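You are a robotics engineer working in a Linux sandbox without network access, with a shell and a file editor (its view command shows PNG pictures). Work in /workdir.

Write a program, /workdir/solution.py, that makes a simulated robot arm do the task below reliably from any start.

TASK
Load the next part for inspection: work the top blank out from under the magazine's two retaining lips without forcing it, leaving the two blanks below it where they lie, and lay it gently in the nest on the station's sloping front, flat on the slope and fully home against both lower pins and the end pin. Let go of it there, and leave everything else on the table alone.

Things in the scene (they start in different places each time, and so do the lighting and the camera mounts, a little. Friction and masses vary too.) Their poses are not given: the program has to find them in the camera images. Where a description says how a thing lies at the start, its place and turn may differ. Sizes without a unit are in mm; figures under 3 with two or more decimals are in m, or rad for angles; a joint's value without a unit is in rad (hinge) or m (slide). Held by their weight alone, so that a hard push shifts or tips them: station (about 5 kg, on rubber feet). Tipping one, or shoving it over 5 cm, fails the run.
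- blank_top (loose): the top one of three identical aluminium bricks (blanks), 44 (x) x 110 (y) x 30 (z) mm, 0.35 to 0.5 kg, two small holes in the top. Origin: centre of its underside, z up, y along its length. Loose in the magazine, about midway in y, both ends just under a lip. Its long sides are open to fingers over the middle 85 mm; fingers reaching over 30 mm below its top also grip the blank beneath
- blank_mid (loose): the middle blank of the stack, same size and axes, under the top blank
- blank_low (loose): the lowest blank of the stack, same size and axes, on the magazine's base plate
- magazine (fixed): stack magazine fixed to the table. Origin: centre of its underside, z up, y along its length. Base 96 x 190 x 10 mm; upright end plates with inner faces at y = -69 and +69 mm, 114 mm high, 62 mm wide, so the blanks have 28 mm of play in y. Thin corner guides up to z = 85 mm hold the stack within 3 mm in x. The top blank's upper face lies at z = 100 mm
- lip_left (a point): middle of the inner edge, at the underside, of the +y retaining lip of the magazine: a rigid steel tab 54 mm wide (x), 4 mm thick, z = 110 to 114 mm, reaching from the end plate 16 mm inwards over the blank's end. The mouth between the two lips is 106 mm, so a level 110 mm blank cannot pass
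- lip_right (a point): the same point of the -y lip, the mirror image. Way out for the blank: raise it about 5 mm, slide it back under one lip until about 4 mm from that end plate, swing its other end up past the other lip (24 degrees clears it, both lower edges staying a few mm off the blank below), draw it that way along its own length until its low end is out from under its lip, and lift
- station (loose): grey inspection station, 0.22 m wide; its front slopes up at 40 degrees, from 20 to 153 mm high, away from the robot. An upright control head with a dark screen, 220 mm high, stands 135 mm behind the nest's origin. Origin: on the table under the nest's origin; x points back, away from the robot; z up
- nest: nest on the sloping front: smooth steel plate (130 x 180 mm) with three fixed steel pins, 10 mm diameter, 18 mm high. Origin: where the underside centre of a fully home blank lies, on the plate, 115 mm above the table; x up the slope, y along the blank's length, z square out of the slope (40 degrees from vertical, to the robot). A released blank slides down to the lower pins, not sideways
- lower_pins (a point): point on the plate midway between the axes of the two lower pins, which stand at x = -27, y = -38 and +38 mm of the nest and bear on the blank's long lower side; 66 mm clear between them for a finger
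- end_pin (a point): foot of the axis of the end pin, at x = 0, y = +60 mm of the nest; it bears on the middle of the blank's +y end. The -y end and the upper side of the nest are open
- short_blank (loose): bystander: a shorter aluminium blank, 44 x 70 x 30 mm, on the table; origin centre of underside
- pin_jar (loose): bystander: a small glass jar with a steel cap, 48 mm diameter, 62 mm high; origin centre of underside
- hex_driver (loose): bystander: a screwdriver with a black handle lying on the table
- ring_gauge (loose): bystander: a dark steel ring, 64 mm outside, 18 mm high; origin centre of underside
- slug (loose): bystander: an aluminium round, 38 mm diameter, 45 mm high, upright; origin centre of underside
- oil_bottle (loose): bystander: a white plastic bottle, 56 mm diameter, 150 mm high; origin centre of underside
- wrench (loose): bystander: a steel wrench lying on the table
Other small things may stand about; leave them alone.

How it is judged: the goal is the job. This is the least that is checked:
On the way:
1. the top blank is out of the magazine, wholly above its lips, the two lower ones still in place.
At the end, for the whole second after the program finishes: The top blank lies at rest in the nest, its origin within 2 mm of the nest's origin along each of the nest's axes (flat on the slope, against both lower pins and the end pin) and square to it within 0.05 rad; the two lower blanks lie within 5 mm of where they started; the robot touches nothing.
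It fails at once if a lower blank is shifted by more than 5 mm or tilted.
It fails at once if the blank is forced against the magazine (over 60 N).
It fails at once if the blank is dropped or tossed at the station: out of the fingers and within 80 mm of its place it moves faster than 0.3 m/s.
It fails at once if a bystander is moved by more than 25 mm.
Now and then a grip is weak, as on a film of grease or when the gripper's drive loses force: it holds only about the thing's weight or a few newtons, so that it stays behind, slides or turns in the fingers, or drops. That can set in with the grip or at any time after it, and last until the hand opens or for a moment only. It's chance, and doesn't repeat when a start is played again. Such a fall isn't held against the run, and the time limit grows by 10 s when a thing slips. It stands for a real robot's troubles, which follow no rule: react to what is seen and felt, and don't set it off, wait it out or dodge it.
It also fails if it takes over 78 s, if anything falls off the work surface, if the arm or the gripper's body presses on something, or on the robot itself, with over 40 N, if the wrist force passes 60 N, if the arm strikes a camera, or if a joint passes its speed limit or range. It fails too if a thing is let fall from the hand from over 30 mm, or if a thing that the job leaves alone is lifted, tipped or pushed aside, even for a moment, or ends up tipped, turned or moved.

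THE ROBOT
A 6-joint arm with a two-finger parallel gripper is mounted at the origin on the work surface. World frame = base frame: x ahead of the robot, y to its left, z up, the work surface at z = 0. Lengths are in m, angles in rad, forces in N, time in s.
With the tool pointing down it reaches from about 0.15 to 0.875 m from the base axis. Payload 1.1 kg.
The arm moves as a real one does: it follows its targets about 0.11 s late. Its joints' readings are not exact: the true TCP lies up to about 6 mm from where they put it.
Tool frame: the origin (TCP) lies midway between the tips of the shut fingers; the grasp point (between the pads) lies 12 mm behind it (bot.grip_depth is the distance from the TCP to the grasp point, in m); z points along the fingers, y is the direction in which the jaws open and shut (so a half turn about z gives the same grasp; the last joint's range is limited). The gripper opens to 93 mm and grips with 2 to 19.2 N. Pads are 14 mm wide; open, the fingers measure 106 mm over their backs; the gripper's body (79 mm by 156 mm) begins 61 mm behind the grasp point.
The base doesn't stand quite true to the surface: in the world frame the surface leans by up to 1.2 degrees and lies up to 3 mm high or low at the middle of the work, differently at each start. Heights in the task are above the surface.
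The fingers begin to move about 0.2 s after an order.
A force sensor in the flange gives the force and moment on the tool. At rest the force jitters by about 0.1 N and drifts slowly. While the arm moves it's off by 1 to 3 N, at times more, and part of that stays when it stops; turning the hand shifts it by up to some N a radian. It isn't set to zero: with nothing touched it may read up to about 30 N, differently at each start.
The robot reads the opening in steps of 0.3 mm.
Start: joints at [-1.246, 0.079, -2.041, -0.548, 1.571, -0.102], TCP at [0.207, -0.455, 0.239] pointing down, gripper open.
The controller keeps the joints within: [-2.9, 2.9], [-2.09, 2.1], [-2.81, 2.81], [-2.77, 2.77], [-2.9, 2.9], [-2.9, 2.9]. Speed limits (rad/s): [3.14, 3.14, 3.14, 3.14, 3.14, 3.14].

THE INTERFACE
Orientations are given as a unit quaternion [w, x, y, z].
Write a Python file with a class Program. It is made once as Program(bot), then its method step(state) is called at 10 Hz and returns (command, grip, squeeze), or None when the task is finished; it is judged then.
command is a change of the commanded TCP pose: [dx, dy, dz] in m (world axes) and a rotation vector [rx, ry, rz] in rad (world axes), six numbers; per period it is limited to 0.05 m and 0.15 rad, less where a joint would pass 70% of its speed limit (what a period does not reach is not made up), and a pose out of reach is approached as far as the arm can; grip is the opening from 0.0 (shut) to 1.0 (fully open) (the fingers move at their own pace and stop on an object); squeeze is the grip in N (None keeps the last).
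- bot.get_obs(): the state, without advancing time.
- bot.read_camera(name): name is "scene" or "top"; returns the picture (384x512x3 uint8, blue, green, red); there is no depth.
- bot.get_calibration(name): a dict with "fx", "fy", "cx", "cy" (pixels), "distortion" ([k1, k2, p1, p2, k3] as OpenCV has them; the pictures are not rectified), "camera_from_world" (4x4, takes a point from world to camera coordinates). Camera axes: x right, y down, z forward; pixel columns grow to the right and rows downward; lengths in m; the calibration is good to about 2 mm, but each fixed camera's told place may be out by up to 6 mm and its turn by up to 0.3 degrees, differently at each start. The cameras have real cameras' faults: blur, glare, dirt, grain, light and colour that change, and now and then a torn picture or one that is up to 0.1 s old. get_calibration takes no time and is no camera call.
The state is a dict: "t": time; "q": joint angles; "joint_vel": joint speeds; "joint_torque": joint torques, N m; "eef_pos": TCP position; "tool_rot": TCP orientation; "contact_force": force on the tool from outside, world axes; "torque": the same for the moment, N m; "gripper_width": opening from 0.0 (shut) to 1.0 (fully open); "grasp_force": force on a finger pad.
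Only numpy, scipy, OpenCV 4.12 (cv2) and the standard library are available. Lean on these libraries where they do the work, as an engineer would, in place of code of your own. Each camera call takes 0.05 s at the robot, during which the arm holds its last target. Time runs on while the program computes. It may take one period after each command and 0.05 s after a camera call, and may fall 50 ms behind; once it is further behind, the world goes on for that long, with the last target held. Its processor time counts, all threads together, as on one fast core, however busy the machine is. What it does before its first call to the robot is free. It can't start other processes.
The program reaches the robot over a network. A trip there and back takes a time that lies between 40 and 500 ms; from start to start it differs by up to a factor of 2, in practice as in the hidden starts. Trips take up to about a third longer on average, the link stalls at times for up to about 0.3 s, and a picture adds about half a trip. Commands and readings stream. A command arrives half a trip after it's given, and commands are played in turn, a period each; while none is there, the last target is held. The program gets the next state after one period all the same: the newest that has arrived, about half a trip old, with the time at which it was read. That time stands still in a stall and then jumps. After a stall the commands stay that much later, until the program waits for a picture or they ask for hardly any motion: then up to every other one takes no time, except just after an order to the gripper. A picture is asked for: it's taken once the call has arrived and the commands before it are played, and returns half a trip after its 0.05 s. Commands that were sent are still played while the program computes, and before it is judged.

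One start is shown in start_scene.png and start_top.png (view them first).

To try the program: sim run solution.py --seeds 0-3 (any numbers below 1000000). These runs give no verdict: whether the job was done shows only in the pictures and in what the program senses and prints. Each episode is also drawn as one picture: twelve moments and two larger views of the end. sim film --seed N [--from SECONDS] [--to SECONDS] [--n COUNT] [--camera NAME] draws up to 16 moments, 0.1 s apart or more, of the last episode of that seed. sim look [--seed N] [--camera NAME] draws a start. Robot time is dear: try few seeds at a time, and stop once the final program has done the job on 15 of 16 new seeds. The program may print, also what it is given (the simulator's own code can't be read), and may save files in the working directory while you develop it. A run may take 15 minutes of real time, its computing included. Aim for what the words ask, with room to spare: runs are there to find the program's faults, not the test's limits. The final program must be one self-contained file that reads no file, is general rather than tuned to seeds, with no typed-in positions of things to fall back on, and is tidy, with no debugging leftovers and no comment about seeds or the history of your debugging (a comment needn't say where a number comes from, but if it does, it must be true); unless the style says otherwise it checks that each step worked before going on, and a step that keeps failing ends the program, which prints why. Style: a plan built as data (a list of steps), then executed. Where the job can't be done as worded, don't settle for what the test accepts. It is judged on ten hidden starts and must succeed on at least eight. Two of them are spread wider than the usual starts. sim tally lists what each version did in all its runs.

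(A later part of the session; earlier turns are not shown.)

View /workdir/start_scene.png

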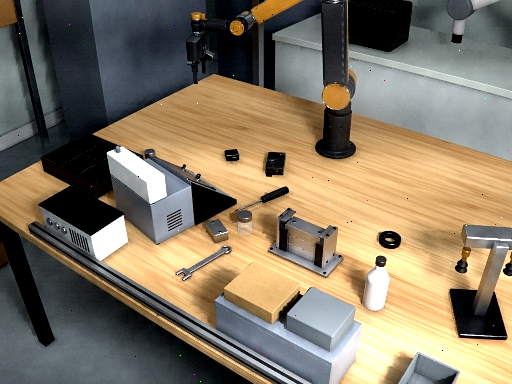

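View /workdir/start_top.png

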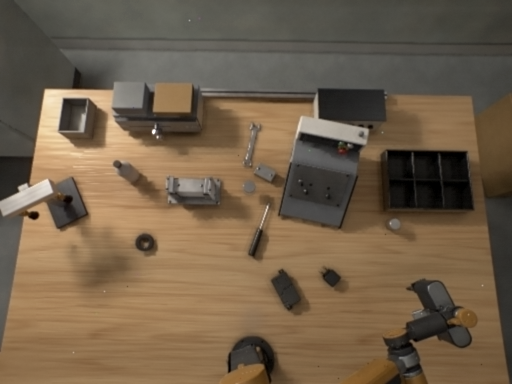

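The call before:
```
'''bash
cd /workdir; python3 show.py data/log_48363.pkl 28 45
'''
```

```text
28.02 carry    [546.9  31.6 184.1] [ -4.1 109.2  -4.7] [ -1  -1 -20] F [-0.1 -0.5 -3.5] M [-128   10   21] w 44.0 g 19.2
28.12 carry    [547.3   4.5 184.6] [ -4.9 110.7  -5.5] [ -1   1 -20] F [-1.5 -1.0 -2.9] M [-119   29    9] w 44.0 g 19.2
28.22 carry    [548.1 -24.3 186.2] [ -5.3 108.9  -5.1] [ -1   0 -20] F [-0.2 -2.5 -3.3] M [-131    8   31] w 44.0 g 19.2
28.32 carry    [549.7 -53.9 188.6] [ -4.8 103.7  -3.7] [ -2  -2 -20] F [-0.8 -1.7 -2.4] M [-129    9   21] w 44.0 g 19.2
28.42 carry    [550.8 -83.3 189.9] [-4.5 95.4 -3.3] [ -2  -2 -18] F [-0.4 -1.1 -3.1] M [-139   -8   28] w 44.0 g 19.2
28.52 carry    [ 551.9 -111.6  191.1] [-4.1 84.1 -2.9] [ -2  -2 -17] F [ 0.6 -0.5 -3.5] M [-131   12   31] w 44.0 g 19.2
28.62 carry    [ 552.9 -138.0  192.3] [-3.6 70.2 -2.3] [ -2  -2 -14] F [ 0.6 -1.2 -4.0] M [-158    6   21] w 44.0 g 19.2
28.72 carry    [ 553.8 -161.8  193.3] [-3.1 54.2 -1.6] [ -2  -2 -12] F [ 1.7 -1.6 -3.5] M [-161   -8   18] w 44.0 g 19.2
28.82 carry    [ 554.6 -182.0  194.1] [-2.4 36.5 -0.9] [-2 -1 -9] F [ 0.2 -0.5 -2.9] M [-166    3   13] w 44.0 g 19.2
28.92 carry    [ 555.3 -198.2  194.7] [-2.1 20.4  0.3] [ 0  9 -6] F [-1.1 -0.6 -4.1] M [-172    4   27] w 44.0 g 19.2
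29.02 carry    [ 556.0 -209.7  194.9] [-2.4  9.2  2.4] [ 6 39 -3] F [-1.0 -1.4 -4.2] M [-166  -16   38] w 44.0 g 19.2
29.12 carry    [ 556.5 -216.1  194.9] [-3.6  3.0  5.4] [15 86 -2] F [-0.2 -1.7 -3.6] M [-176   -7   23] w 44.0 g 19.2
29.22 carry    [ 556.9 -218.3  194.8] [-5.4  1.3  9.3] [ 26 146   0] F [-0.7 -2.1 -3.2] M [-126   23   37] w 44.0 g 19.2
29.32 carry    [ 558.8 -218.8  194.9] [-6.2  1.2 14.1] [ 36 200   0] F [-0.6 -1.1 -3.7] M [-134  -16   11] w 44.0 g 19.2
29.42 carry    [ 560.0 -218.9  192.6] [-7.9  1.7 17.0] [ 45 248   1] F [-0.5 -1.5 -2.9] M [-106   47   34] w 44.0 g 19.2
29.52 carry    [ 561.9 -219.2  189.8] [-8.9  1.9 19.4] [ 51 281   1] F [-0.6 -0.7 -2.9] M [-117   84   25] w 44.0 g 19.2
29.62 carry    [ 564.3 -219.7  185.7] [-9.4  2.0 20.5] [ 54 298   0] F [-0.1 -1.5 -3.1] M [-109  157   26] w 44.0 g 19.2
29.72 carry    [ 567.0 -220.3  181.0] [-9.3  1.9 20.5] [ 54 297   0] F [-1.6 -0.1 -2.3] M [-106  222   46] w 44.0 g 19.2
29.82 carry    [ 569.9 -220.9  175.8] [-8.6  1.7 19.3] [ 50 279   0] F [-1.5 -0.9 -3.9] M [-95 309  32] w 44.0 g 19.2
29.92 carry    [ 572.7 -221.5  170.5] [-7.4  1.4 17.0] [ 44 245   1] F [-2.0 -2.1 -4.5] M [-96 393  39] w 44.0 g 19.2
30.02 carry    [ 575.4 -222.1  165.3] [-5.8  1.1 13.6] [ 35 197   0] F [-2.0 -2.2 -3.0] M [-83 477  48] w 44.0 g 19.2
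30.12 carry    [ 577.7 -222.5  160.4] [-3.9  0.7  9.4] [ 24 138   0] F [-1.3 -1.5 -2.7] M [-67 562  45] w 44.0 g 19.2
30.22 carry    [ 579.6 -222.9  156.2] [-2.0  0.3  5.2] [13 81  0] F [-2.0 -0.0 -3.1] M [-67 616  30] w 44.0 g 19.2
30.32 carry    [ 580.9 -223.1  153.0] [-0.7  0.1  2.0] [ 5 38  0] F [-1.0 -1.1 -3.3] M [-64 663  39] w 44.0 g 19.2
30.42 carry    [ 581.7 -223.2  151.0] [ 0.1 -0.0 -0.0] [ 1 14  0] F [-1.5 -0.9 -3.2] M [-53 689  44] w 44.0 g 19.2
30.52 carry    [ 582.0 -223.2  150.7] [ 0.4 -0.0 -0.4] [-1  3  0] F [-1.7 -1.0 -2.9] M [-63 684  49] w 44.0 g 19.2
30.62 carry    [ 582.0 -223.2  151.3] [ 0.4 -0.0  0.2] [-2  0  0] F [-2.1 -1.0 -2.9] M [-66 657  41] w 44.0 g 19.2
30.72 carry    [ 581.9 -223.2  151.3] [ 0.3 -0.0  0.3] [-2  0  0] F [-2.0 -1.4 -2.9] M [-73 672  39] w 44.0 g 19.2
30.82 carry    [ 581.8 -223.2  151.2] [ 0.2 -0.1  0.2] [-1  0  0] F [-1.4 -1.1 -2.7] M [-84 664  38] w 44.0 g 19.2
30.92 carry    [ 581.7 -223.3  151.2] [ 0.1 -0.1  0.2] [-1  0 -1] F [-1.4 -1.2 -3.0] M [-74 657  39] w 44.0 g 19.2
31.02 lay      [ 581.6 -223.3  151.2] [-0.7  0.1  0.8] [-1  0 -1] F [-1.3 -1.3 -2.8] M [-70 666  51] w 44.0 g 19.2
31.12 lay      [ 581.6 -223.3  151.2] [-1.4  0.3  1.7] [-1  0 -1] F [-1.2 -1.3 -2.7] M [-63 667  45] w 44.0 g 19.2
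31.22 lay      [ 581.6 -223.3  151.1] [-2.1  0.4  2.5] [-1  0 -1] F [-1.9 -1.0 -2.9] M [-65 663  40] w 44.0 g 19.2
31.32 lay      [ 581.5 -223.3  150.5] [-2.9  0.6  2.8] [-1  0 -1] F [-1.1 -1.8 -2.4] M [-64 660  49] w 44.0 g 19.2
31.42 lay      [ 581.6 -223.3  149.0] [-3.6  0.7  2.1] [ 0  2 -1] F [-1.7 -0.7 -2.5] M [-65 680  40] w 44.0 g 19.2
31.52 lay      [ 582.4 -223.7  148.4] [-3.4  0.3  2.3] [ 0  1 -1] F [-0.9 -0.9 -3.2] M [-63 660  36] w 44.0 g 19.2
31.62 lay      [ 583.2 -224.3  147.8] [-3.3 -0.1  2.5] [ 0  1 -2] F [-1.6 -0.8 -2.8] M [-69 665  24] w 44.0 g 19.2
31.72 lay      [ 584.0 -224.4  147.1] [-3.2 -0.0  2.6] [ 0  1 -2] F [-1.5 -0.5 -2.6] M [-67 673  29] w 44.0 g 19.2
31.82 lay      [ 584.9 -224.3  146.3] [-3.0  0.2  2.7] [-1  0 -1] F [-0.9 -0.8 -2.7] M [-65 668  37] w 44.0 g 19.2
31.92 lay      [ 585.7 -224.2  145.5] [-2.9  0.3  2.8] [-1  0 -1] F [-1.6 -0.6 -2.9] M [-58 675  37] w 44.0 g 19.2
32.02 lay      [ 586.5 -224.3  144.7] [-2.8  0.4  2.8] [-1  0 -1] F [-2.5 -0.5 -2.7] M [-54 655  44] w 44.0 g 19.2
32.12 lay      [ 587.2 -224.4  143.9] [-2.8  0.5  2.8] [-1  0 -1] F [-2.2 -0.9 -3.5] M [-64 670  42] w 44.0 g 19.2
32.22 lay      [ 587.9 -224.5  143.1] [-2.7  0.5  2.8] [-1  0 -1] F [-1.6 -0.6 -2.7] M [-63 677  22] w 44.0 g 19.2
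32.32 lay      [ 588.6 -224.6  142.2] [-2.7  0.5  2.8] [-1  0 -1] F [-1.4 -0.4 -3.2] M [-72 662  42] w 44.0 g 19.2
32.42 lay      [ 589.3 -224.7  141.4] [-2.7  0.5  2.9] [-1  0 -1] F [-1.8 -0.9 -2.7] M [-59 671  43] w 44.0 g 19.2
32.48 lay      [ 589.7 -224.8  140.9] [-3.0  0.6  3.2] [-1  0 -1] F [-2.3 -0.9 -2.3] M [-64 688  44] w 44.0 g 19.2
32.62 lay      [ 590.7 -225.0  139.7] [-2.7  0.5  2.9] [-1  0 -1] F [-2.3 -1.4 -2.5] M [-59 670  51] w 44.0 g 19.2
32.72 lay      [ 591.4 -225.1  138.9] [-2.7  0.5  2.9] [-1  0 -1] F [-2.0 -0.7 -2.6] M [-70 674  37] w 44.0 g 19.2
32.82 lay      [ 592.1 -225.2  138.0] [-2.7  0.5  2.9] [-1  0 -1] F [-1.8 -1.1 -2.8] M [-52 674  33] w 44.0 g 19.2
32.92 lay      [ 592.8 -225.4  137.2] [-2.7  0.5  2.9] [-1  0 -1] F [-2.5 -0.9 -2.5] M [-68 664  30] w 44.0 g 19.2
33.02 lay      [ 593.5 -225.5  136.3] [-2.7  0.5  2.9] [-1  0 -1] F [-1.9 -0.8 -2.3] M [-63 672  44] w 44.0 g 19.2
33.12 lay      [ 594.2 -225.6  135.5] [-2.7  0.5  2.9] [-1  0 -1] F [-2.0 -0.8 -2.9] M [-61 662  48] w 44.0 g 19.2
33.22 lay      [ 594.9 -225.8  134.6] [-2.7  0.5  2.9] [-1  0 -1] F [-2.0 -1.1 -2.8] M [-79 686  52] w 44.0 g 19.2
33.32 lay      [ 595.6 -225.9  133.8] [-2.7  0.5  2.9] [-1  0 -1] F [-2.0 -0.6 -2.9] M [-60 677  58] w 44.0 g 19.2
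33.42 lay      [ 596.3 -226.0  133.0] [-2.7  0.5  2.9] [-1  0 -1] F [-1.6 -1.1 -2.9] M [-59 664  35] w 44.0 g 19.2
33.52 lay      [ 597.0 -226.2  132.1] [-2.7  0.5  2.9] [-1  0 -1] F [-1.8 -0.8 -2.7] M [-71 666  40] w 44.0 g 19.2
33.62 lay      [ 597.7 -226.3  131.3] [-2.7  0.5  2.9] [-1  0 -1] F [-2.0 -0.7 -2.3] M [-65 676  44] w 44.0 g 19.2
33.72 lay      [ 598.4 -226.4  130.4] [-2.7  0.5  2.9] [-1  0 -1] F [-2.0 -1.2 -2.3] M [-64 676  48] w 44.0 g 19.2
33.82 lay      [ 599.1 -226.6  129.6] [-2.7  0.5  2.9] [-1  0 -1] F [-1.7 -0.8 -2.8] M [-65 670  36] w 44.0 g 19.2
33.92 lay      [ 599.8 -226.7  128.7] [-2.7  0.5  2.9] [-1  0 -1] F [-2.1 -1.5 -2.9] M [-65 670  53] w 44.0 g 19.2
34.02 lay      [ 600.5 -226.8  127.9] [-2.7  0.5  2.9] [-1  0 -1] F [-1.4 -1.6 -2.6] M [-61 674  60] w 44.0 g 19.2
34.12 lay      [ 601.1 -226.9  127.1] [-2.7  0.5  2.9] [-1  0 -1] F [-1.2 -0.8 -2.5] M [-64 667  46] w 44.0 g 19.2
34.22 lay      [ 601.8 -227.1  126.2] [-2.7  0.5  2.9] [-1  0 -1] F [-1.1 -0.6 -3.1] M [-66 664  35] w 44.0 g 19.2
34.32 lay      [ 602.5 -227.2  125.4] [-2.7  0.5  2.9] [-1  0 -1] F [-0.9 -0.9 -2.6] M [-64 669  39] w 44.0 g 19.2
34.42 lay      [ 603.2 -227.3  124.5] [-2.7  0.5  2.9] [-1  0 -1] F [-1.9 -0.3 -2.9] M [-69 670  38] w 44.0 g 19.2
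34.47 lay      [ 603.6 -227.4  124.1] [-3.1  0.6  3.3] [-1  0 -1] F [-0.9 -0.9 -3.1] M [-64 666  41] w 44.0 g 19.2
34.62 lay      [ 604.6 -227.6  122.8] [-2.7  0.5  2.9] [-1  0 -1] F [-1.9 -0.6 -3.1] M [-66 659  44] w 44.0 g 19.2
34.72 lay      [ 605.3 -227.7  122.0] [-2.7  0.5  2.9] [-1  0 -1] F [-1.8 -1.1 -3.3] M [-69 669  45] w 44.0 g 19.2
34.82 lay      [ 606.0 -227.9  121.5] [-2.1  0.4  2.4] [-1 -1 -1] F [-8.1  0.2  2.0] M [ 150 1089  185] w 44.0 g 19.2
34.92 lay      [ 606.5 -228.1  121.9] [-1.6  0.1  2.8] [-3 -3 -1] F [-15.0   2.1   7.7] M [ 323 1526  226] w 44.0 g 19.2
35.02 lay      [ 607.0 -228.5  122.3] [-1.1 -0.2  3.2] [-4 -6 -2] F [-22.2   4.0  13.1] M [ 490 1963  280] w 44.0 g 19.3
35.12 lay      [ 607.3 -228.7  122.6] [ 2.1 -1.0 -0.0] [-5 -8 -2] F [-24.6   4.8  15.8] M [ 534 2110  298] w 44.0 g 19.3
35.22 lay      [ 607.4 -228.7  122.7] [ 2.2 -1.0  0.0] [-5 -8 -2] F [-23.7   4.5  15.7] M [ 519 2109  297] w 44.0 g 19.3
35.32 lay      [ 607.4 -228.7  122.7] [ 2.2 -1.0  0.0] [-5 -8 -2] F [-23.6   4.9  15.6] M [ 533 2118  288] w 44.0 g 19.3
35.42 lay      [ 607.2 -228.7  122.7] [ 2.1 -1.0  0.1] [-5 -7 -2] F [-10.6  -0.1   6.0] M [-30 979 122] w 44.0 g 19.2
35.52 lay      [ 606.4 -228.1  122.4] [ 1.3 -0.4 -0.3] [-2 -2 -1] F [-2.3 -0.8 -1.7] M [-34 637  64] w 44.0 g 19.2
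35.62 lay      [ 605.7 -227.7  121.6] [ 0.5  0.0 -1.0] [-1  0 -1] F [-1.4 -0.8 -2.8] M [-33 648  62] w 44.0 g 19.2
35.72 lay      [ 605.4 -227.5  121.4] [ 0.2  0.2 -1.2] [-1  1 -1] F [-0.9 -1.2 -3.1] M [-58 652  51] w 44.0 g 19.2
35.82 lay      [ 605.3 -227.4  121.6] [ 0.1  0.3 -1.1] [-1  1 -1] F [-0.9 -0.8 -2.8] M [-83 665  27] w 44.0 g 19.2
35.92 seat     [ 605.2 -227.4  121.9] [ 0.8  0.2 -0.2] [-1  1  0] F [-0.7 -0.7 -3.2] M [-57 663  57] w 44.0 g 19.2
36.02 seat     [ 605.2 -227.3  122.1] [1.4 0.1 0.6] [-1  0  0] F [-0.8 -0.5 -3.0] M [-65 653  23] w 44.0 g 19.2
36.12 seat     [ 605.2 -227.3  122.2] [2.1 0.0 1.3] [-1  0  0] F [-1.0 -0.4 -2.8] M [-65 655  33] w 44.0 g 19.2
36.22 seat     [ 605.0 -227.2  122.0] [2.6 0.0 1.7] [-1  1  0] F [-0.7 -0.7 -3.3] M [-67 647  60] w 44.0 g 19.2
36.32 seat     [ 604.4 -227.2  121.9] [ 2.6 -0.1  2.1] [-1  1  0] F [-1.2 -0.3 -2.8] M [-65 663  35] w 44.0 g 19.2
36.42 seat     [ 603.8 -227.3  121.9] [ 2.7 -0.4  2.7] [-1 -1 -1] F [-2.0 -1.1 -2.7] M [-64 674  45] w 44.0 g 19.2
36.52 seat     [ 603.2 -227.3  121.8] [ 2.7 -0.5  3.2] [-2 -1 -1] F [-1.8 -1.0 -2.9] M [-65 654  36] w 44.0 g 19.2
36.62 seat     [ 602.4 -227.2  120.8] [ 2.6 -0.5  2.8] [-2 -1 -1] F [-1.8 -1.3 -2.9] M [-66 666  62] w 44.0 g 19.2
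36.72 seat     [ 601.6 -227.1  119.8] [ 2.6 -0.5  2.4] [-1  0 -1] F [-1.0 -0.9 -2.5] M [-67 683  48] w 44.0 g 19.2
36.82 seat     [ 600.9 -226.9  119.0] [ 2.5 -0.5  2.1] [-1  0 -1] F [-0.8 -0.7 -2.7] M [-61 665  57] w 44.0 g 19.2
36.92 seat     [ 600.2 -226.8  118.3] [ 2.5 -0.5  2.0] [-1  0 -1] F [-1.0 -1.0 -2.6] M [-60 672  38] w 44.0 g 19.2
37.02 seat     [ 599.5 -226.7  117.6] [ 2.5 -0.5  1.9] [-1  0 -1] F [-1.0 -1.0 -2.3] M [-52 692  50] w 44.0 g 19.2
37.12 seat     [ 598.8 -226.5  117.0] [ 2.5 -0.5  1.9] [-1  0 -1] F [-0.7 -0.1 -2.6] M [-65 671  30] w 44.0 g 19.2
37.22 seat     [ 598.2 -226.4  116.4] [ 2.5 -0.5  1.9] [-1  0 -1] F [-1.0 -0.3 -3.0] M [-62 651  38] w 44.0 g 19.2
37.32 seat     [ 597.5 -226.3  115.8] [ 2.5 -0.5  1.9] [-1  0 -1] F [-1.0 -0.4 -2.5] M [-58 680  22] w 44.0 g 19.2
37.42 seat     [ 596.8 -226.1  115.2] [ 2.5 -0.5  1.9] [-1  0 -1] F [-1.5 -0.1 -2.8] M [-53 681  25] w 44.0 g 19.2
37.52 seat     [ 596.1 -226.0  114.7] [ 2.5 -0.5  1.9] [-1  0 -1] F [-1.1 -0.4 -2.3] M [-67 669  47] w 44.0 g 19.2
37.62 seat     [ 595.4 -225.9  114.1] [ 2.5 -0.5  1.9] [-1  0 -1] F [-0.8 -0.6 -1.7] M [-59 682  43] w 44.0 g 19.2
37.72 seat     [ 594.8 -225.8  113.5] [ 2.5 -0.5  1.9] [-1  0 -1] F [-1.0 -0.9 -2.4] M [-75 683  36] w 44.0 g 19.2
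37.82 seat     [ 594.1 -225.6  112.9] [ 2.5 -0.5  1.9] [-1  0 -1] F [-0.8 -0.9 -2.2] M [-65 685  42] w 44.0 g 19.2
37.92 seat     [ 593.4 -225.5  112.4] [ 2.5 -0.5  1.9] [-1  0 -1] F [-1.3 -1.2 -2.1] M [-54 678  53] w 44.0 g 19.2
38.02 seat     [ 592.7 -225.4  111.8] [ 2.5 -0.5  1.9] [-1  0 -1] F [-1.0 -1.1 -2.2] M [-58 668  43] w 44.0 g 19.2
38.12 seat     [ 592.1 -225.2  111.2] [ 2.5 -0.5  1.9] [-1  0 -1] F [-0.8 -0.9 -3.7] M [-70 667  41] w 44.0 g 19.2
38.22 seat     [ 591.4 -225.1  110.6] [ 2.5 -0.5  1.9] [-1  0 -1] F [-1.6 -1.4 -3.0] M [-68 664  40] w 44.0 g 19.2
38.32 seat     [ 591.0 -225.1  110.5] [ 2.8 -0.5  2.3] [-1 -1 -1] F [-0.3 -1.2 -1.7] M [-71 390 -26] w 44.0 g 19.2
38.42 seat     [ 590.8 -225.0  110.6] [ 2.6 -0.5  2.5] [-1 -3 -1] F [ 1.9 -1.8 -1.1] M [ -86   11 -106] w 44.0 g 19.2
38.52 seat     [ 590.6 -225.0  110.8] [ 2.3 -0.5  2.6] [-2 -5 -1] F [ 4.0 -2.0  0.1] M [-101 -435 -198] w 44.0 g 19.2
38.62 seat     [ 590.4 -225.0  110.9] [ 2.1 -0.5  2.7] [-2 -7 -1] F [ 5.7 -2.3  1.2] M [-137 -695 -270] w 43.7 g 19.2
38.72 seat     [ 590.2 -225.0  111.0] [-1.3  0.1 -0.0] [-3 -8 -1] F [ 5.8 -2.5  1.3] M [-123 -812 -333] w 43.7 g 19.2
38.82 seat     [ 590.2 -225.0  111.0] [-1.3  0.1  0.0] [-3 -8 -1] F [ 5.8 -1.6  1.7] M [-111 -835 -310] w 43.7 g 19.2
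38.92 seat     [ 590.2 -225.0  111.0] [-1.3  0.1  0.0] [-3 -8 -1] F [ 6.3 -1.6  1.6] M [-113 -845 -315] w 43.7 g 19.2
39.02 seat     [ 590.4 -225.1  110.7] [-1.1  0.0 -0.2] [-2 -7 -1] F [ 4.1 -1.3  2.7] M [  35 -709 -180] w 43.7 g 19.2
39.12 seat     [ 590.8 -225.5  110.2] [-0.7 -0.3 -0.8] [ 0 -2 -1] F [ 2.4 -1.2  0.8] M [  67 -269  -73] w 43.7 g 19.2
39.22 seat     [ 590.9 -225.6  110.0] [-0.6 -0.4 -0.9] [ 0  0 -1] F [ 1.5 -0.9  1.0] M [  33 -245  -75] w 43.7 g 19.2
39.32 seat     [ 590.9 -225.6  110.1] [-0.6 -0.4 -0.9] [ 0  1 -2] F [ 1.0 -1.3  0.7] M [  -7 -172  -95] w 44.0 g 19.2
39.42 seat     [ 590.9 -225.5  110.1] [-0.6 -0.4 -0.9] [-1  1 -2] F [ 0.8 -1.8  0.5] M [ -77  -79 -116] w 44.0 g 19.2
39.52 seat     [ 590.9 -225.5  110.1] [-0.7 -1.2 -0.9] [-1  1 -2] F [ 0.6 -2.3 -0.1] M [-125  -21 -134] w 44.0 g 19.2
39.62 seat     [ 591.0 -225.5  110.1] [-0.8 -1.9 -0.9] [-1  2 -2] F [ 0.9 -2.5 -0.5] M [-151   31 -140] w 44.0 g 19.2
39.72 seat     [ 591.0 -225.4  110.1] [-0.9 -2.6 -0.9] [-1  2 -2] F [ 0.7 -2.6 -1.0] M [-160   77 -143] w 44.0 g 19.2
39.82 seat     [ 591.1 -225.1  110.1] [-1.0 -3.1 -0.9] [-1  2 -1] F [ 0.5 -1.6 -1.0] M [-163  153 -126] w 44.0 g 19.2
39.92 seat     [ 591.4 -224.3  110.0] [-0.9 -3.1 -1.0] [-1  2 -1] F [-0.4 -1.5 -2.5] M [-131  312  -79] w 44.0 g 19.2
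40.02 seat     [ 591.7 -223.4  109.9] [-0.7 -3.0 -1.0] [-1  2 -1] F [-1.5 -1.3 -1.8] M [-99 496   0] w 44.0 g 19.2
40.12 seat     [ 591.8 -222.5  110.0] [-0.7 -2.9 -1.0] [0 2 0] F [-1.3 -1.5 -2.3] M [-92 527   5] w 44.0 g 19.2
40.22 seat     [ 591.9 -221.7  110.0] [-0.7 -2.9 -1.0] [ 0  2 -1] F [-0.9 -1.9 -2.4] M [-82 535  15] w 44.0 g 19.2
40.32 seat     [ 592.0 -220.9  110.1] [-0.8 -2.8 -0.8] [ 0  2 -1] F [-1.0 -1.5 -3.0] M [-72 609  33] w 44.0 g 19.2
40.38 seat     [ 592.1 -220.4  110.2] [-0.9 -3.1 -0.8] [ 0  2 -1] F [-1.0 -1.1 -3.1] M [-73 650  38] w 44.0 g 19.2
40.52 seat     [ 592.3 -219.3  110.3] [-0.8 -2.8 -0.7] [-1  1 -1] F [-1.4 -1.2 -3.2] M [-79 665  51] w 44.0 g 19.2
40.62 seat     [ 592.5 -218.6  110.4] [-0.7 -2.9 -0.5] [-1  1 -1] F [-1.6 -0.8 -2.8] M [-67 672  37] w 44.0 g 19.2
40.72 seat     [ 592.7 -217.8  110.5] [-0.7 -2.9 -0.4] [-1  1 -1] F [-1.8 -1.0 -2.8] M [-64 658  43] w 44.0 g 19.2
40.82 seat     [ 592.9 -217.1  110.6] [-0.7 -2.9 -0.4] [-1  0 -1] F [-2.2 -0.6 -2.9] M [-71 671  39] w 44.0 g 19.2
40.92 seat     [ 593.0 -216.3  110.6] [-0.7 -2.9 -0.4] [-1  0 -1] F [-1.3 -0.1 -3.5] M [-72 670  48] w 44.0 g 19.2
41.02 seat     [ 593.2 -215.5  110.6] [-0.7 -2.9 -0.4] [-1  0 -1] F [-1.1 -0.6 -2.7] M [-65 668  41] w 44.0 g 19.2
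41.12 seat     [ 593.4 -214.7  110.6] [-0.7 -2.9 -0.3] [-1  0 -1] F [-1.4 -1.3 -3.2] M [-60 660  46] w 44.0 g 19.2
41.22 seat     [ 593.5 -213.9  110.6] [-0.7 -2.9 -0.3] [-1  0 -1] F [-1.5 -1.4 -2.7] M [-64 674  41] w 44.0 g 19.2
41.32 seat     [ 593.5 -213.8  110.7] [-0.8 -3.6 -0.3] [-2  1 -2] F [-2.3 -3.0 -2.7] M [-326  741 -182] w 44.0 g 19.2
41.42 seat     [ 593.4 -213.8  110.7] [-0.9 -3.6 -0.3] [-3  1 -4] F [-2.9 -5.1 -2.9] M [-563  817 -371] w 44.0 g 19.2
41.52 seat     [ 593.4 -213.7  110.8] [-0.9 -3.5 -0.2] [-4  1 -5] F [-3.3 -7.6 -2.8] M [-839  897 -606] w 44.0 g 19.2
41.62 seat     [ 593.3 -213.7  110.8] [-1.0 -3.5 -0.2] [-5  2 -7] F [-3.6 -8.3 -2.9] M [-1004   954  -736] w 44.0 g 19.2
41.72 seat     [ 593.3 -213.6  110.8] [-0.5 -0.2 -0.1] [-6  2 -8] F [-4.4 -8.8 -2.8] M [-1074   966  -804] w 44.0 g 19.2
41.82 seat     [ 593.2 -213.6  110.8] [-0.5 -0.2  0.6] [-6  2 -8] F [-4.2 -8.7 -3.2] M [-1044   974  -789] w 44.0 g 19.2
41.92 seat     [ 593.2 -213.6  110.8] [-0.6 -0.2  1.3] [-6  2 -8] F [-4.1 -8.6 -2.5] M [-1054   975  -793] w 44.0 g 19.2
42.02 seat     [ 593.2 -213.7  110.9] [-0.6 -0.2  1.3] [-6  1 -7] F [-3.5 -7.4 -2.9] M [-922  905 -694] w 44.0 g 19.2
42.12 seat     [ 593.2 -213.7  110.9] [-0.6 -0.3  1.4] [-3  0 -4] F [-1.5 -5.4 -3.1] M [-653  738 -481] w 44.0 g 19.2
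42.22 seat     [ 593.3 -213.7  110.8] [-0.5 -0.2  1.3] [-4  0 -3] F [-1.8 -6.3 -2.8] M [-760  772 -565] w 44.0 g 19.2
42.32 seat     [ 593.5 -213.7  110.6] [-0.3 -0.3  1.1] [-3  0 -3] F [-3.2 -6.4 -1.7] M [-714  764 -515] w 44.0 g 19.2
42.42 seat     [ 593.5 -213.7  110.6] [-0.3 -0.3  1.1] [-3 -1 -3] F [-3.0 -6.5 -1.5] M [-701  763 -520] w 44.0 g 19.2
42.52 seat     [ 593.5 -213.7  110.6] [-0.3 -0.3  1.1] [-3 -1 -3] F [-2.8 -6.4 -1.3] M [-698  772 -524] w 44.0 g 19.2
42.62 let_go   [ 593.5 -213.7  110.6] [-0.3 -0.3  1.1] [-3 -1 -3] F [-3.3 -6.2 -1.5] M [-709  789 -526] w 44.0 g 19.2
42.72 let_go   [ 593.5 -213.7  110.6] [-0.3 -0.3  1.1] [-3 -1 -3] F [-2.9 -6.1 -1.3] M [-695  775 -519] w 44.0 g 19.2
42.82 let_go   [ 593.5 -213.7  110.6] [-0.3 -0.3  1.1] [-3 -1 -3] F [-2.9 -5.9 -1.2] M [-705  771 -530] w 44.0 g 19.2
42.92 let_go   [ 593.5 -213.7  110.6] [-0.3 -0.3  1.1] [-3 -1 -3] F [-3.2 -6.3 -1.5] M [-710  777 -527] w 44.0 g 19.2
43.02 let_go   [ 593.8 -213.0  110.7] [-0.1  0.5  1.1] [-1 -2  0] F [-2.1 -3.0 -3.0] M [-266  778  -99] w 45.1 g 1.1
43.12 let_go   [ 594.4 -212.5  111.3] [0.5 0.9 1.8] [ 0 -4  2] F [-1.5 -0.9  0.8] M [-130  298   43] w 48.2 g 0.0
43.22 let_go   [ 594.5 -212.6  111.1] [0.6 0.9 1.5] [ 0 -4  2] F [-1.2 -1.1  0.2] M [-147  302   45] w 51.6 g 0.0
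43.32 let_go   [ 594.4 -212.5  110.4] [0.5 0.9 0.9] [ 0 -3  2] F [-1.5 -1.7  0.5] M [-143  312   45] w 55.0 g 0.0
43.42 let_go   [ 594.3 -212.5  110.0] [0.4 1.0 0.5] [ 1 -3  2] F [-0.9 -0.7  0.5] M [-136  316   37] w 58.4 g 0.0
43.52 let_go   [ 594.2 -212.5  109.7] [0.3 1.0 0.1] [ 1 -2  2] F [-1.7 -0.8  1.0] M [-153  306   33] w 61.5 g 0.0
43.62 let_go   [ 594.2 -212.4  109.5] [ 0.3  1.0 -0.0] [ 1 -2  2] F [-1.1 -0.9  1.1] M [-150  307   35] w 63.8 g 0.0
43.72 let_go   [ 594.2 -212.4  109.4] [ 2.2  0.7 -2.4] [ 1 -1  2] F [-1.2 -0.8  0.9] M [-150  304   30] w 64.1 g 0.0
43.82 let_go   [ 594.1 -212.4  109.4] [ 7.4 -0.3 -8.8] [ 1 -1  2] F [-1.5 -0.5  1.4] M [-129  306   33] w 64.1 g 0.0
43.92 let_go   [ 594.1 -212.4  109.3] [ 15.0  -1.7 -18.1] [ 1 -1  2] F [-1.3 -0.8  0.6] M [-146  312   35] w 64.1 g 0.0
44.02 let_go   [ 593.9 -212.4  109.3] [ 23.2  -3.3 -28.3] [2 0 2] F [-0.7 -1.6  0.7] M [-144  304   39] w 64.1 g 0.0
44.12 let_go   [ 590.9 -212.0  111.7] [ 27.8  -4.4 -35.2] [2 2 1] F [-0.8 -1.7  0.2] M [-131  304   32] w 64.1 g 0.0
44.22 let_go   [ 585.0 -211.3  118.9] [ 27.1  -4.6 -34.4] [1 2 0] F [-2.7 -1.6 -0.2] M [-148  309   54] w 64.1 g 0.0
44.32 let_go   [ 577.4 -210.1  128.9] [ 21.5  -3.8 -26.6] [0 1 0] F [-2.1 -0.7  0.7] M [-144  300   39] w 64.1 g 0.0
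44.42 inspect  [ 569.5 -208.7  139.2] [ 15.1  -5.2 -17.2] [-1 -6 -1] F [-2.5 -0.4  0.6] M [-145  309   40] w 64.1 g 0.0
44.52 inspect  [ 562.6 -207.5  148.2] [ 13.1 -12.4 -11.1] [ -3 -22  -6] F [-2.2 -1.4  0.6] M [-140  307   46] w 64.1 g 0.0
44.62 inspect  [ 558.1 -206.7  153.8] [ 16.5 -25.4 -10.0] [ -6 -48 -13] F [-1.5 -0.5  0.6] M [-136  298   27] w 64.1 g 0.0
44.72 inspect  [ 555.7 -205.8  155.5] [ 24.8 -43.1 -14.6] [ -8 -80 -21] F [-0.6 -1.0  0.3] M [-144  302   22] w 64.1 g 0.0
44.82 inspect  [ 552.4 -202.2  156.0] [ 34.8 -62.5 -21.8] [ -11 -112  -32] F [-1.7 -1.2  0.5] M [-146  301   19] w 64.1 g 0.0
44.92 inspect  [ 546.9 -192.5  158.8] [ 44.6 -79.5 -27.9] [ -13 -143  -40] F [-2.0 -2.2  0.4] M [-155  297   28] w 64.1 g 0.0
```

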